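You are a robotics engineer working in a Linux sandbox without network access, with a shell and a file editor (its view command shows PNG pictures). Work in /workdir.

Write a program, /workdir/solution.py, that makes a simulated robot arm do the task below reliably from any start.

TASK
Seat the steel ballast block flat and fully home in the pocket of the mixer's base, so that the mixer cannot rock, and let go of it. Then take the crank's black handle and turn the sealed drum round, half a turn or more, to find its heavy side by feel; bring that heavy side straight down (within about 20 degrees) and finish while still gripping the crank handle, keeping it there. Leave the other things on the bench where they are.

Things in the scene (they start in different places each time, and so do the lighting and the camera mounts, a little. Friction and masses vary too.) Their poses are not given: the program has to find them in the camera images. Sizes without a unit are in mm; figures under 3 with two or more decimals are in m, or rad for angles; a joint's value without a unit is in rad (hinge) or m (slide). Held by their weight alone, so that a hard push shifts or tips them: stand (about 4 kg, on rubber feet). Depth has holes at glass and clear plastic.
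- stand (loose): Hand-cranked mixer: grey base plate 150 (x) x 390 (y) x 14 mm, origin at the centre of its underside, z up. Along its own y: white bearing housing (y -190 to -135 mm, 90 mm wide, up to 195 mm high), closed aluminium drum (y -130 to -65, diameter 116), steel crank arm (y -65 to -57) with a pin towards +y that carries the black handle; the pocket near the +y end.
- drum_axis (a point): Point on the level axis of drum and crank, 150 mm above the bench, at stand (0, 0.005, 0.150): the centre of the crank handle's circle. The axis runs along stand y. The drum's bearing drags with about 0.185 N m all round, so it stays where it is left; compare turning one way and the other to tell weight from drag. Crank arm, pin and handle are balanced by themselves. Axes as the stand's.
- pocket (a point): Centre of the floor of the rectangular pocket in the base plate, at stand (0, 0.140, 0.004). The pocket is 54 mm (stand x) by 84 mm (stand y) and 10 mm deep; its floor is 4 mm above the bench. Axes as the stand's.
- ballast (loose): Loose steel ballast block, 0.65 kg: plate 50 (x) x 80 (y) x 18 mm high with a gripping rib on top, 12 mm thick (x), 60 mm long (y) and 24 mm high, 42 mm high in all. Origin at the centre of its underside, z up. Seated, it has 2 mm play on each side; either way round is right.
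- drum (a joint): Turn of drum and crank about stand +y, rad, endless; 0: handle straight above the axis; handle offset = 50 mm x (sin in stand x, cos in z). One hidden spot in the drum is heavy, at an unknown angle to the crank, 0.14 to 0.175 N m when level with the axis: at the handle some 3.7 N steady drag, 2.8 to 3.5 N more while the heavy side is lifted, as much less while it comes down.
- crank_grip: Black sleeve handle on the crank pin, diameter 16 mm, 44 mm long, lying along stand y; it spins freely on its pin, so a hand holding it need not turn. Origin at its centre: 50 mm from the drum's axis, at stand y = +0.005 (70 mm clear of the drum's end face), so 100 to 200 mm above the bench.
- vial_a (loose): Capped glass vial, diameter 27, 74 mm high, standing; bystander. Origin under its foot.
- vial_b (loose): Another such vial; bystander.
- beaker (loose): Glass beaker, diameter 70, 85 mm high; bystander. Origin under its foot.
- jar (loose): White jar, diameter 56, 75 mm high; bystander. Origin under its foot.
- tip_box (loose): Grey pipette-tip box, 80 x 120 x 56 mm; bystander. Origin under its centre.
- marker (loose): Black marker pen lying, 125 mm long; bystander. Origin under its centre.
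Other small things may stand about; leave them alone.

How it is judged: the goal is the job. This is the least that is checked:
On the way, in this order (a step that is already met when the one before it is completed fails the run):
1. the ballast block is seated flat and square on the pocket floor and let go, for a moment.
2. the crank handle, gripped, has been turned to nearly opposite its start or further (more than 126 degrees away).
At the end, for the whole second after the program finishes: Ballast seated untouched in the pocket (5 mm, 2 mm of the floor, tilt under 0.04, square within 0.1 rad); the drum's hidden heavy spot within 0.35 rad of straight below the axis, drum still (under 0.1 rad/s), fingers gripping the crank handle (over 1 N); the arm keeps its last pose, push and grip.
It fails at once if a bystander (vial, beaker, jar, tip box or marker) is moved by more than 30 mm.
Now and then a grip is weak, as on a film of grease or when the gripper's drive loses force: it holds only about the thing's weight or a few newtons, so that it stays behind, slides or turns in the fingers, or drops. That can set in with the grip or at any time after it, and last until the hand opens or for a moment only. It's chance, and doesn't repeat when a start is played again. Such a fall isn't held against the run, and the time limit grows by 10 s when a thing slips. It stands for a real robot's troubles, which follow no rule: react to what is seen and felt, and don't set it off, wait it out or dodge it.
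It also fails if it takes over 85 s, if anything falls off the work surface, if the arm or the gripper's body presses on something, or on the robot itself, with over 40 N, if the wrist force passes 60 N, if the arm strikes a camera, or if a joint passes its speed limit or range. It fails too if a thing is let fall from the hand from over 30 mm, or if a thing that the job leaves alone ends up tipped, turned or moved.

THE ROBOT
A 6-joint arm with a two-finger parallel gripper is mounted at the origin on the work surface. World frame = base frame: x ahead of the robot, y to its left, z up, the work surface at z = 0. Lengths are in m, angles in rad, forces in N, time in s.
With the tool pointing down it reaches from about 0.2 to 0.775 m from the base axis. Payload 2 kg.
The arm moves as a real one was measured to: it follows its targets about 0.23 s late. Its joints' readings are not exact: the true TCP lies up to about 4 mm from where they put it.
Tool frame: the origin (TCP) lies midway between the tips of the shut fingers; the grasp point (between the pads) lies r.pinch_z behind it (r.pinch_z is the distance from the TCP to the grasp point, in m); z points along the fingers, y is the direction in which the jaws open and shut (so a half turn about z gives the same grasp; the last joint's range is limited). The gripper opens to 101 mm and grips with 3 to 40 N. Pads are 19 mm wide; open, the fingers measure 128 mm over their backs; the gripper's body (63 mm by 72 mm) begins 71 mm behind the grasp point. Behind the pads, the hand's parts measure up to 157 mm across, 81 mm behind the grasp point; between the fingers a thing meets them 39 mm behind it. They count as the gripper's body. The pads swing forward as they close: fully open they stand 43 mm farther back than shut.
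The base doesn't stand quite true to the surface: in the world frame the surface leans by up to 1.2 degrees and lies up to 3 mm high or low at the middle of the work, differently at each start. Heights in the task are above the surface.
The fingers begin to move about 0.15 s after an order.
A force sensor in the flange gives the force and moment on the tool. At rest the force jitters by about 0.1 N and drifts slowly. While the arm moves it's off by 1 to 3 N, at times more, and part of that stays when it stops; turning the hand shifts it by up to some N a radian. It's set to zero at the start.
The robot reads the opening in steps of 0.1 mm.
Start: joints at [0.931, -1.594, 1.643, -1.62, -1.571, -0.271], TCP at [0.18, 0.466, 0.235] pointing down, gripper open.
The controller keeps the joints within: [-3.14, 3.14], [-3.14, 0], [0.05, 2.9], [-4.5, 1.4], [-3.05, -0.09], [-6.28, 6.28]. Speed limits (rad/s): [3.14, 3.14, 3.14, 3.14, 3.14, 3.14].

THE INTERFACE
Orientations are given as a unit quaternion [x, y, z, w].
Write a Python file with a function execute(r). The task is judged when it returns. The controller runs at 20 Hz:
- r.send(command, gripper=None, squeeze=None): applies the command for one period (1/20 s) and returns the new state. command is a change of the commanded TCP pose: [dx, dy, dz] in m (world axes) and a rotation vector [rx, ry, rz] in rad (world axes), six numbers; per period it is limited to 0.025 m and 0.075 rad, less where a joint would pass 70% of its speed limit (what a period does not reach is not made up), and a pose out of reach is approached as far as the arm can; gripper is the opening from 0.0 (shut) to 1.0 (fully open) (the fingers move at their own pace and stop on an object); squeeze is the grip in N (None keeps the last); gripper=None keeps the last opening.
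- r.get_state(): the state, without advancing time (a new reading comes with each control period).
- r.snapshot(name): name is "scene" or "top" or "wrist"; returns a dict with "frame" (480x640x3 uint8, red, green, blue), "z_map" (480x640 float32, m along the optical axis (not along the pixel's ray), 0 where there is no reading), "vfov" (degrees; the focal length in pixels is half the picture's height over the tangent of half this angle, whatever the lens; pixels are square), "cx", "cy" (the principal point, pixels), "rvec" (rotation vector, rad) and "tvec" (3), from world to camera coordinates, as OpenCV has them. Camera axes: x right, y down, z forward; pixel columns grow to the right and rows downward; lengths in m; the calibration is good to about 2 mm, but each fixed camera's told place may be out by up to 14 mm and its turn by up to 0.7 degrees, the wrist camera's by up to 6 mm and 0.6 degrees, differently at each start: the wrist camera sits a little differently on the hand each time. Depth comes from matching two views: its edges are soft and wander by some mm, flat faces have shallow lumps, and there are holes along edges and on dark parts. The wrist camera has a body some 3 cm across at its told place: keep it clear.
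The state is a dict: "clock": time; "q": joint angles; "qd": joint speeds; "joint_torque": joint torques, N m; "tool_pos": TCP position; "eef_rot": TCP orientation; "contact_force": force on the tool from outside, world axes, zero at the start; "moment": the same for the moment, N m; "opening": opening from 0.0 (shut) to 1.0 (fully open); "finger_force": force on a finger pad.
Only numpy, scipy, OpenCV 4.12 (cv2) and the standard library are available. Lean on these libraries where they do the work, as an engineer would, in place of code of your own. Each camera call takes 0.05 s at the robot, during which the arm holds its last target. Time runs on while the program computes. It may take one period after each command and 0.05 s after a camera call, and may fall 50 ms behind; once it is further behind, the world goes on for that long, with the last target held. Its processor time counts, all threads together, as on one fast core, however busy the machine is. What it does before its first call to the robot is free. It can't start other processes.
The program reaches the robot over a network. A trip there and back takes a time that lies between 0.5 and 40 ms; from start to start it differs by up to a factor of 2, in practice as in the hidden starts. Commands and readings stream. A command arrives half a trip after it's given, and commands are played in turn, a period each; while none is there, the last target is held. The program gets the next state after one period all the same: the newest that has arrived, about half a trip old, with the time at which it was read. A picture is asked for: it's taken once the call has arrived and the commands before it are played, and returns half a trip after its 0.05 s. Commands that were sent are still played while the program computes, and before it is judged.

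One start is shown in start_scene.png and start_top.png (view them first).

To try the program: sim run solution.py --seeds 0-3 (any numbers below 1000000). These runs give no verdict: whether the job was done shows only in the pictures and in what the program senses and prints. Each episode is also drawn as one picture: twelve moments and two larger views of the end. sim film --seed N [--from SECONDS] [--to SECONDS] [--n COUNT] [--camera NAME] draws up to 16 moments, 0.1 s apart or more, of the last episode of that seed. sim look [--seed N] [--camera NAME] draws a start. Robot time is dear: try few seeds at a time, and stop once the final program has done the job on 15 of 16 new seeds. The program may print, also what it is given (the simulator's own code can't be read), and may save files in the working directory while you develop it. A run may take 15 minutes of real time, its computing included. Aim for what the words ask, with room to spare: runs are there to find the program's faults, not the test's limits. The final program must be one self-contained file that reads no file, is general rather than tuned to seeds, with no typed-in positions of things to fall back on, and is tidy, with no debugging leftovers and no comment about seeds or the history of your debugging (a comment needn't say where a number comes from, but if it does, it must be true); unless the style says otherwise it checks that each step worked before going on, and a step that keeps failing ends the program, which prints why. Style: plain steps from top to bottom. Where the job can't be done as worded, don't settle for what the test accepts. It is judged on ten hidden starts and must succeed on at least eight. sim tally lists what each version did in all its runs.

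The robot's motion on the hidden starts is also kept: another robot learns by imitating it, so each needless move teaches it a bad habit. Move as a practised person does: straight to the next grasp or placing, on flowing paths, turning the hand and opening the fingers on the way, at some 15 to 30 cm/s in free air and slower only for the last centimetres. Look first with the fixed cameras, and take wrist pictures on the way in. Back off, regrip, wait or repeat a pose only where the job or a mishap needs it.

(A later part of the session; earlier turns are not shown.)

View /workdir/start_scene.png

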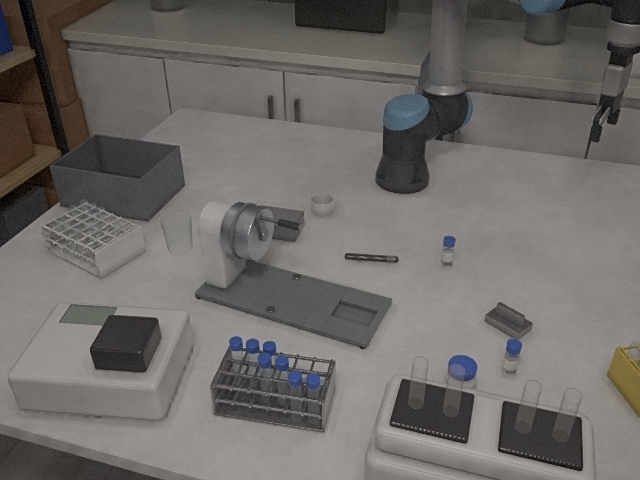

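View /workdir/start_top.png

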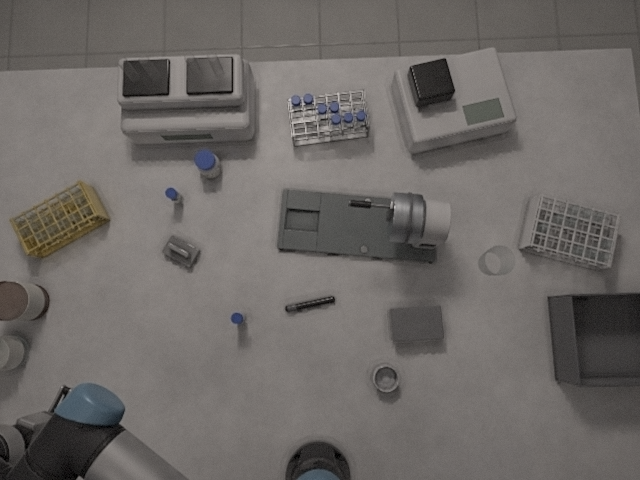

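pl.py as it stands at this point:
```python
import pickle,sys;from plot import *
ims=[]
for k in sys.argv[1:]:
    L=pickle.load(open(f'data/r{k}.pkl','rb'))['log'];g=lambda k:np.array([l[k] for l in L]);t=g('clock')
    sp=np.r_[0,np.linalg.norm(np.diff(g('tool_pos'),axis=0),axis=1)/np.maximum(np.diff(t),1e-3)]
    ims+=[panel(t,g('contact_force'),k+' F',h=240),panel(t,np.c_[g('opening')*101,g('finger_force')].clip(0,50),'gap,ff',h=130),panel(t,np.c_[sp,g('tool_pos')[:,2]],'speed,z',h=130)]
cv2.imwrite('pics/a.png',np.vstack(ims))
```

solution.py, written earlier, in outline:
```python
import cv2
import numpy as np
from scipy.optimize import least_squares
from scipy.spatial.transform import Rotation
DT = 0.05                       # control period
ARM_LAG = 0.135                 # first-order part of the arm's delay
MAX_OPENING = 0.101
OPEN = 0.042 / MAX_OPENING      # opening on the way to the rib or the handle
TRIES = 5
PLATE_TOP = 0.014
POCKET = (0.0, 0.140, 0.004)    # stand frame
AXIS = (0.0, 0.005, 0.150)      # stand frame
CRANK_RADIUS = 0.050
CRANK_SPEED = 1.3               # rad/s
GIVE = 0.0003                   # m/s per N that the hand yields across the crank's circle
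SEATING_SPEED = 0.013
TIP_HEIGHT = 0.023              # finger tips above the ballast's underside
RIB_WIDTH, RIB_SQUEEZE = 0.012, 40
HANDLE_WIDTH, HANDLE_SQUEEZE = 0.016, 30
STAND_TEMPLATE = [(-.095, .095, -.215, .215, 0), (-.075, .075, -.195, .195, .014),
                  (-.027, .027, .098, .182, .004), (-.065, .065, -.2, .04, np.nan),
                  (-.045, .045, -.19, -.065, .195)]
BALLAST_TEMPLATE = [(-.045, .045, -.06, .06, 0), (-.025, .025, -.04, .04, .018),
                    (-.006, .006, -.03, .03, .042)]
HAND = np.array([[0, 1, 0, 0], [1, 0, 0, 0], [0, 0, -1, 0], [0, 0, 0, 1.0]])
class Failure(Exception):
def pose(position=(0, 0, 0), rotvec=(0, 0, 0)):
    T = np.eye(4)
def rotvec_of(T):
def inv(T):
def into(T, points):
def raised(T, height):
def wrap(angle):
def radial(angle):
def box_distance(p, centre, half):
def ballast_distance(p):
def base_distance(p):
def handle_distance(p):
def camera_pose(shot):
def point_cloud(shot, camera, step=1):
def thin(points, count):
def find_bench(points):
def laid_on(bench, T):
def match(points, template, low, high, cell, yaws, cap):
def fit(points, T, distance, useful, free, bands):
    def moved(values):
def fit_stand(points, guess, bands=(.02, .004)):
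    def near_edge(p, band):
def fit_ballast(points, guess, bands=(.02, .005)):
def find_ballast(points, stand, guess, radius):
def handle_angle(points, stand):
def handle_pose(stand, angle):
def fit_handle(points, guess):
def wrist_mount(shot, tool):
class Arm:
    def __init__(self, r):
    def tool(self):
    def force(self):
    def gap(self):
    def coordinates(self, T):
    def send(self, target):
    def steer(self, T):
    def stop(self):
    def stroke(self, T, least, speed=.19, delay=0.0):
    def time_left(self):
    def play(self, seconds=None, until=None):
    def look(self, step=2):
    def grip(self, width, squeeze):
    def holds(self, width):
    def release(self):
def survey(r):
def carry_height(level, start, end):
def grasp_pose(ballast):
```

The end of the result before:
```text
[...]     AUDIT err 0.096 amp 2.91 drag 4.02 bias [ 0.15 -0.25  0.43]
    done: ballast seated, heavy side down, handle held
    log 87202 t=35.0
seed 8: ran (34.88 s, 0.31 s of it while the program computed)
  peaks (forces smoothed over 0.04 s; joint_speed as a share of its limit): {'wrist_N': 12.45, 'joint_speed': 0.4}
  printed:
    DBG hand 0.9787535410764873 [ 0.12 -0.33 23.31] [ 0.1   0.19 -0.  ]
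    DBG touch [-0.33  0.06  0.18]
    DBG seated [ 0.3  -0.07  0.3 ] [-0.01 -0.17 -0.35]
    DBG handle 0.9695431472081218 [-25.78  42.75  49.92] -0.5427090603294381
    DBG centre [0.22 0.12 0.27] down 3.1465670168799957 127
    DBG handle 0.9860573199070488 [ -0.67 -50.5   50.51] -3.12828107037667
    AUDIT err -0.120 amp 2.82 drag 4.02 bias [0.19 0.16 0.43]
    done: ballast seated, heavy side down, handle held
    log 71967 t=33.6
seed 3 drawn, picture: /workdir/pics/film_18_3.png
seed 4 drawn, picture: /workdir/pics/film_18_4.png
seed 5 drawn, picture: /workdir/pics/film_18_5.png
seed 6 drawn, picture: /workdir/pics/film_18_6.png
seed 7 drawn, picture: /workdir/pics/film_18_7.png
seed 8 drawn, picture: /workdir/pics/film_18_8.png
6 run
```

```bash
cd /workdir; cat > faultbase.py <<'E'
# FAULTS: list of (grip number, start s after the grip, duration, kind)
def _fault(s,c,g,q):
    m=s.mem
    if g==0 and m.get('g')!=0: m['n']=m.get('n',0)+1;m['t0']=None
    m['g']=g;m['fake']=False
    if g==0 and m.get('t0') is None and s.last['finger_force']>5: m['t0']=s.last['clock']
    if g==0 and m.get('t0') is not None:
        t=s.last['clock']-m['t0']
        for n,a,d,kind in FAULTS:
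            if n==m['n'] and a<=t<a+d:
                if kind=='drive': q=3
                if kind=='grease': m['fake']=q*.88;q=3
                if kind=='drop': g=.2
                if kind=='rim' and len(s.shots)>=4 and not m.get('rim'): m['rim']=1;c[:3]+=(.004,.003,0)
    if m.get('rim')==1 and g!=0: m['rim']=2;c[:3]-=(.004,.003,0)
    return c,g,q
_send=_R.send
def _s2(s,c,gripper=None,squeeze=None):
    st=_send(s,c,gripper,squeeze)
    if s.mem.get('fake') and st['finger_force']>.5: st=dict(st,finger_force=s.mem['fake'])
    return st
_R.send=_s2
E
f(){ (cat solution.py wrap.py faultbase.py; echo "FAULTS=$2") > dev_$1.py; echo "== $2"; sim run dev_$1.py --seeds $1 | grep -v "drawn\|run$"; }
f 10 "[(1,0,99,'grease'),(3,0,99,'grease')]"
f 11 "[(1,1.2,99,'drop'),(3,2,99,'drive')]"
f 12 "[(1,0,99,'rim'),(3,1.0,.6,'grease')]"
f 13 "[(1,1.55,99,'drop'),(3,3,99,'drop')]"
```

```text
== [(1,0,99,'grease'),(3,0,99,'grease')]
seed 10: ran (28.25 s, 0.44 s of it while the program computed)
  peaks (forces smoothed over 0.04 s; joint_speed as a share of its limit): {'wrist_N': 16.53, 'joint_speed': 0.44}
  printed:
    DBG seated [-218.67  220.57   14.28] [-0.13 -0.14 37.82]
    DBG seated [-217.29  222.1    -4.  ] [ 0.05 -0.12 41.34]
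    the ballast is not seated: taking it again
    DBG hand 0.974207811348563 [ 0.55 -0.29 22.85] [ 0.16 -0.08 -0.04]
    DBG touch [-0.52 -0.01  0.6 ]
    DBG seated [-0.28 -0.13  0.54] [0.06 0.04 0.11]
    DBG handle 0.9867021276595744 [-4.68 50.79 51.01] -0.09194245646105187
    DBG slip 17.025 0.02004168650793651 26.4 [8.8  0.35 2.1 ] -3.5348170525088607 [ 1.41 -0.06  0.07]
    the handle slipped: taking it again
    DBG handle 0.9762419006479481 [-44.52 -21.57  49.47] -2.022071223561806
    DBG centre [0.31 0.53 0.67] down 1.5710822745999138 185
    DBG handle 0.9880478087649402 [49.83  0.01 49.83] 1.5705319436638083
    done: ballast seated, heavy side down, handle held
    log 59280 t=26.9
== [(1,1.2,99,'drop'),(3,2,99,'drive')]
seed 11: ran (24.4 s, 0.68 s of it while the program computed)
  peaks (forces smoothed over 0.04 s; joint_speed as a share of its limit): {'wrist_N': 28.9, 'joint_speed': 0.29}
  printed:
    DBG seated [-68.86  90.82  18.94] [-11.71  -1.02  -9.89]
    DBG seated [-62.21  86.43   1.62] [-11.44  -0.08  -3.25]
    the ballast is not seated: taking it again
    DBG seated [-58.29  91.17  18.72] [-11.47  -0.18  -3.74]
    DBG seated [-55.66  87.85   1.18] [-11.33  -0.22  -2.45]
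    the ballast is not seated: taking it again
    DBG hand 0.9805433186490455 [-0.18 -0.61 23.77] [-0.08  0.47 -0.48]
    DBG touch [-0.16 -0.1   6.64]
    DBG seated [ 0.31 -0.37 -0.16] [-0.05 -0.25 -0.58]
    DBG handle 0.9952830188679245 [30.07 39.49 49.63] 0.6507187615753929
    DBG centre [-1.36 -0.18  0.02] down 2.720199735441921 128
    DBG handle 0.9891388673390225 [ 20.22 -46.14  50.38] 2.7285443661412563
    done: ballast seated, heavy side down, handle held
    log 18805 t=23.1
== [(1,0,99,'rim'),(3,1.0,.6,'grease')]
seed 12: ran (24.35 s, 0.57 s of it while the program computed)
  peaks (forces smoothed over 0.04 s; joint_speed as a share of its limit): {'wrist_N': 15.61, 'joint_speed': 0.5}
  printed:
    DBG hand 0.9818244170096022 [ 0.49 -0.06 22.97] [-0.02 -0.1  -0.11]
    DBG touch [ 3.12  3.47 10.47]
    DBG seated [ 3.65  3.97 10.1 ] [  7.29 -11.53  -0.43]
    DBG seated [3.56 4.03 9.96] [  7.21 -11.52  -0.61]
    the ballast is not seated: taking it again
    DBG hand 0.9743772241992883 [ 0.45  0.73 26.23] [-0.19 -0.1  -0.06]
    DBG touch [0.7  0.28 1.28]
    DBG seated [ 0.47 -0.    0.41] [0.12 0.18 0.08]
    DBG handle 0.9953596287703016 [26.54 43.15 50.66] 0.5515019878369026
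    DBG slip 15.025 0.015923531746031748 26.4 [10.89 -0.54 -2.26] -1.5255148929364726 [-0.48 -0.09 -0.25]
    the handle slipped: taking it again
    DBG handle 0.9881305637982196 [50.17  2.72 50.24] 1.5166629113984234
    DBG centre [-0.89 -0.32  0.32] down 1.7767241745155573 106
    DBG handle 0.9864649681528662 [49.71 -9.55 50.62] 1.7606943728275048
    done: ballast seated, heavy side down, handle held
    log 37920 t=23.0
== [(1,1.55,99,'drop'),(3,3,99,'drop')]
seed 13: ran (27.77 s, 0.45 s of it while the program computed)
  peaks (forces smoothed over 0.04 s; joint_speed as a share of its limit): {'wrist_N': 43.07, 'joint_speed': 0.36}
  printed:
    DBG seated [-4.48  2.62 21.84] [ 7.41  0.07 -5.19]
    DBG seated [1.48 5.93 5.63] [ 7.55 -0.03 -0.65]
    the ballast is not seated: taking it again
    DBG hand 0.9780104712041885 [ 0.06  0.54 23.02] [ 0.23 -0.17 -0.19]
    DBG touch [-0.29 -0.01  0.33]
    DBG seated [0.5  0.07 0.37] [ 0.02 -0.23 -0.04]
    DBG handle 0.9928571428571429 [28.19 42.26 50.8 ] 0.5882885696798572
    DBG slip 16.5333 0.018531696428571432 0.0 [-1.04  0.46 -0.37] -0.2732793354351713 [ 0.25 -1.12 -0.09]
    the handle slipped: taking it again
    DBG handle 0.980225988700565 [-45.83 -18.29  49.35] -1.9505270534661325
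    DBG centre [ 0.14  1.12 -0.19] down 1.5586448194852243 174
    DBG handle 0.9896526237989652 [50.21 -0.06 50.21] 1.5720902069106877
    done: ballast seated, heavy side down, handle held
    log 18393 t=26.5
```

```bash
cd /workdir; python3 pl.py 59280 18805 18393; sim film --seed 13 --from 4.2 --to 9.5 --n 16 --camera wrist
```

View /workdir/pics/a.png

```text
picture: /workdir/pics/part_0_13.png
```

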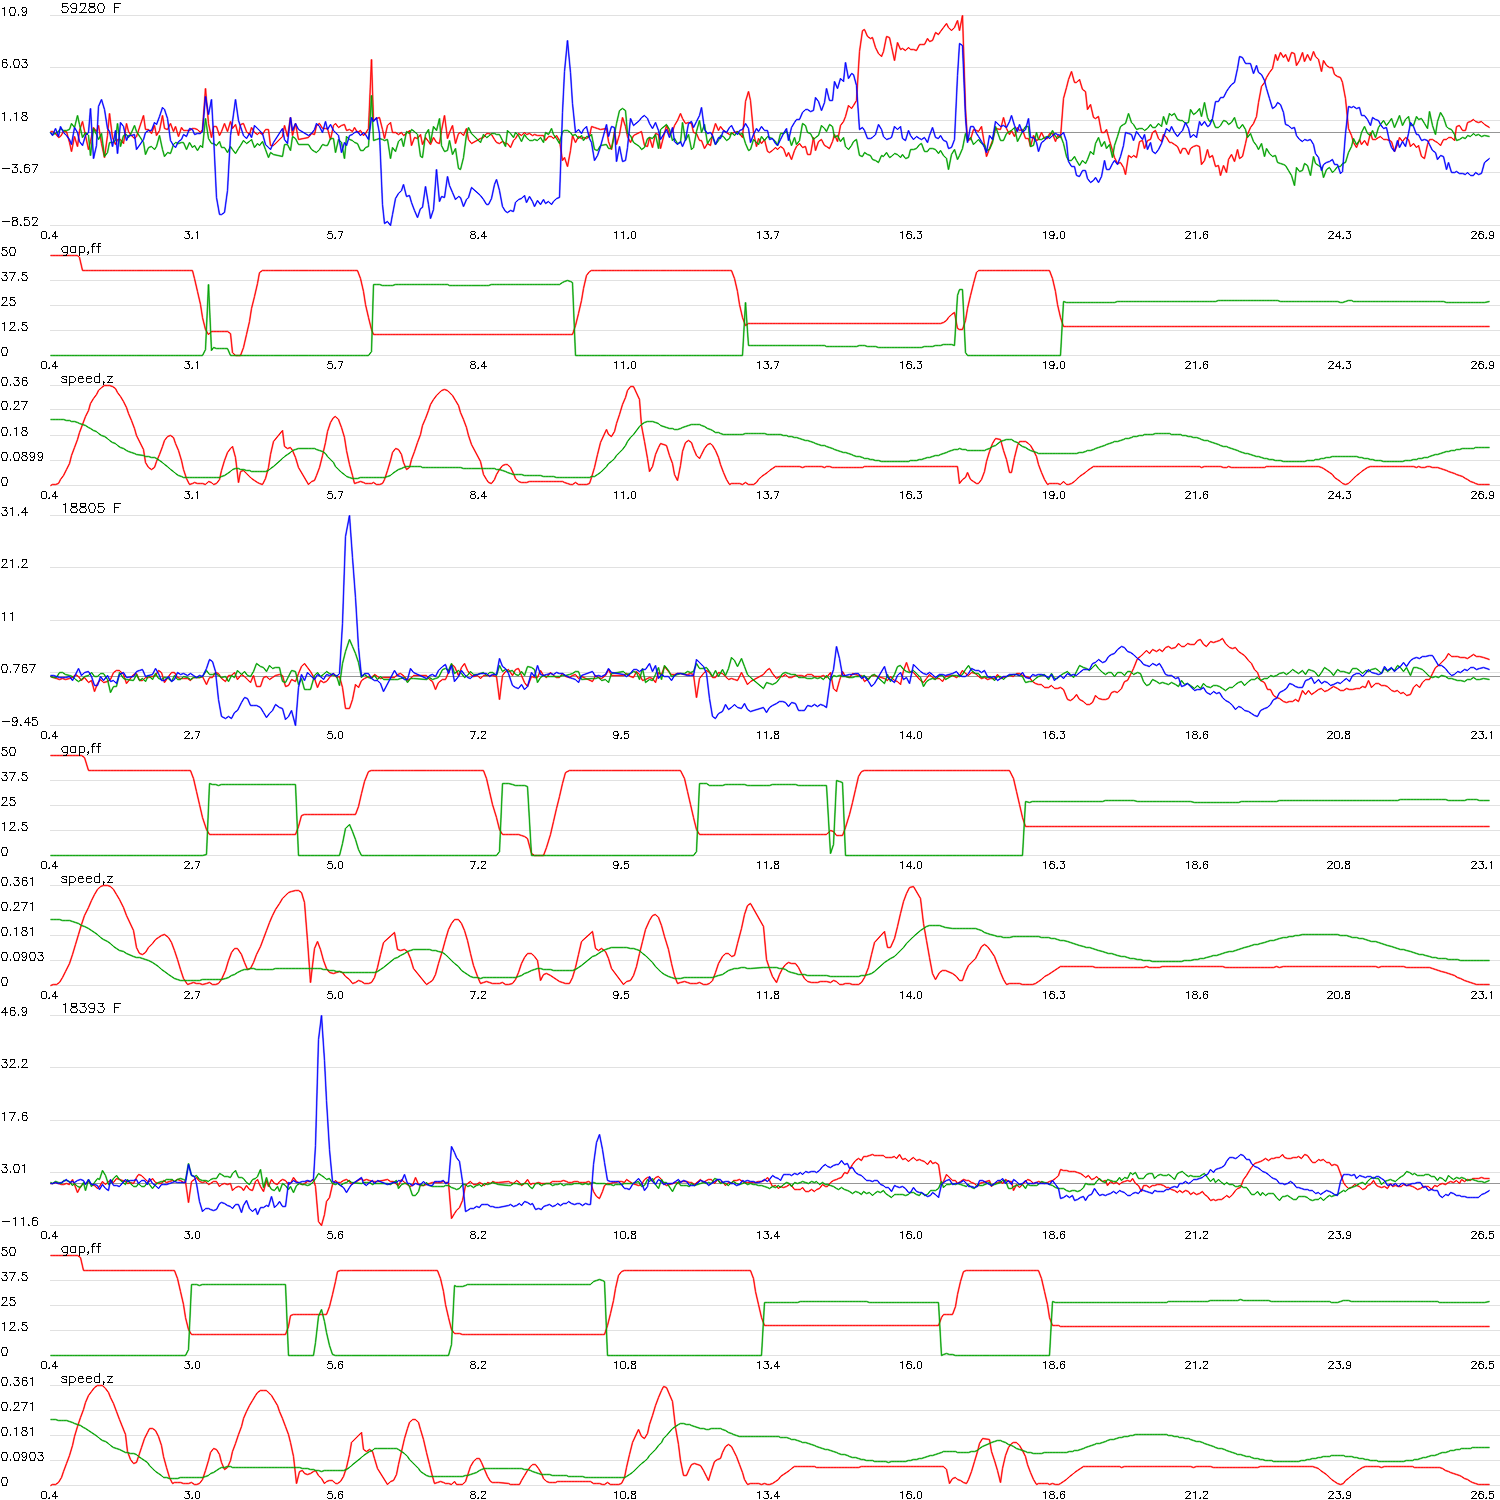

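```bash
cd /workdir; cat > v7.py <<'E'
import pickle,glob,io,contextlib
from solution import *
np.set_printoptions(precision=2,suppress=True)
ims=[]
for f in sorted(glob.glob('data/r*.pkl')):
    d=pickle.load(open(f,'rb'));S=d['shots']
    class R:
        def snapshot(s,n): return S[1]
    st,b,a,lv=survey(R())
    P=point_cloud(S[1],camera_pose(S[1]));p=into(st@pose(AXIS),P);p=p[(np.abs(p[:,1])<.022)&(np.abs(p[:,0])<.075)&(p[:,2]>-.07)]
    low,high=np.array([.15,-.55]),np.array([.85,.55])
    e1=match(lv,STAND_TEMPLATE,low,high,.008,np.radians(np.arange(0,360,8)),.03)[1];e2=match(lv,BALLAST_TEMPLATE,low,high,.005,np.radians(np.arange(0,180,12)),.06)[1]
    sh=[s for s in S[2:] if s['state']['tool_pos'][2]>.16][0]
    W=point_cloud(sh,camera_pose(sh),2);s2,q=fit_stand(W,st,(.03,.02,.004));tool=into(s2,sh['state']['tool_pos'])
    print(f,a,len(p),np.median(p,0)*1000,'wrist',handle_angle(W,s2),tool*1000,'%.4f %.4f'%(e1,e2),'h',round(carry_height(lv,b,st@pose(POCKET)),3))
    ims.append(cv2.putText(sh['frame'][130:430,150:450,::-1].copy(),f[5:],(5,20),0,.6,(0,0,255)))
ims+=[ims[0]*0]*(-len(ims)%5)
cv2.imwrite('pics/a.png',np.vstack([np.hstack(ims[i:i+5]) for i in range(0,len(ims),5)]))
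E
python3 v7.py
```

View /workdir/pics/a.png

```text
data/r18393.pkl 0.5235987755982988 54 [21.98 -2.19 35.79] wrist None [ 19.2   68.87 192.68] 0.0065 0.0052 h 0.038
data/r18805.pkl 0.7330382858376184 102 [30.37  2.52 30.14] wrist None [ 25.54  77.43 189.57] 0.0063 0.0051 h 0.038
data/r32512.pkl -0.6806784082777885 71 [-30.57   1.9   38.79] wrist -0.5759586531581288 [-25.26  61.06 199.21] 0.0068 0.0049 h 0.039
data/r3596.pkl 0.05235987755982989 105 [ 3.69 -6.31 43.9 ] wrist 0.0 [  9.    65.84 205.22] 0.0052 0.0054 h 0.039
data/r36849.pkl 0.3665191429188092 85 [15.82  1.39 44.22] wrist None [ 18.34  66.84 196.69] 0.0051 0.0048 h 0.039
data/r37920.pkl 0.5759586531581288 91 [24.38 -2.17 38.61] wrist None [ 25.07  73.08 190.82] 0.0060 0.0053 h 0.038
data/r38524.pkl 0.10471975511965978 84 [ 5.43  0.03 46.11] wrist 0.05235987755982989 [  5.83  65.84 205.87] 0.0067 0.0056 h 0.037
data/r52601.pkl -0.3665191429188092 124 [-14.66  -2.76  35.28] wrist -0.3141592653589793 [-15.16  67.77 203.31] 0.0058 0.0052 h 0.038
data/r58275.pkl 0.3141592653589793 134 [15.46  0.98 41.59] wrist 0.15707963267948966 [ 14.03  69.31 192.81] 0.0054 0.0049 h 0.039
data/r59280.pkl -0.10471975511965978 98 [-2.4  -0.64 43.94] wrist None [  3.36  73.77 201.68] 0.0069 0.0050 h 0.038
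data/r71967.pkl -0.6283185307179586 83 [-26.24  -1.88  39.45] wrist -0.5235987755982988 [-20.06  66.14 195.4 ] 0.0054 0.0050 h 0.037
data/r72620.pkl 0.47123889803846897 103 [23.56 -0.48 28.48] wrist None [ 20.58  67.02 201.64] 0.0071 0.0052 h 0.037
data/r87202.pkl 0.47123889803846897 71 [21.9   8.01 37.  ] wrist None [ 23.05  70.22 195.19] 0.0057 0.0050 h 0.038
```

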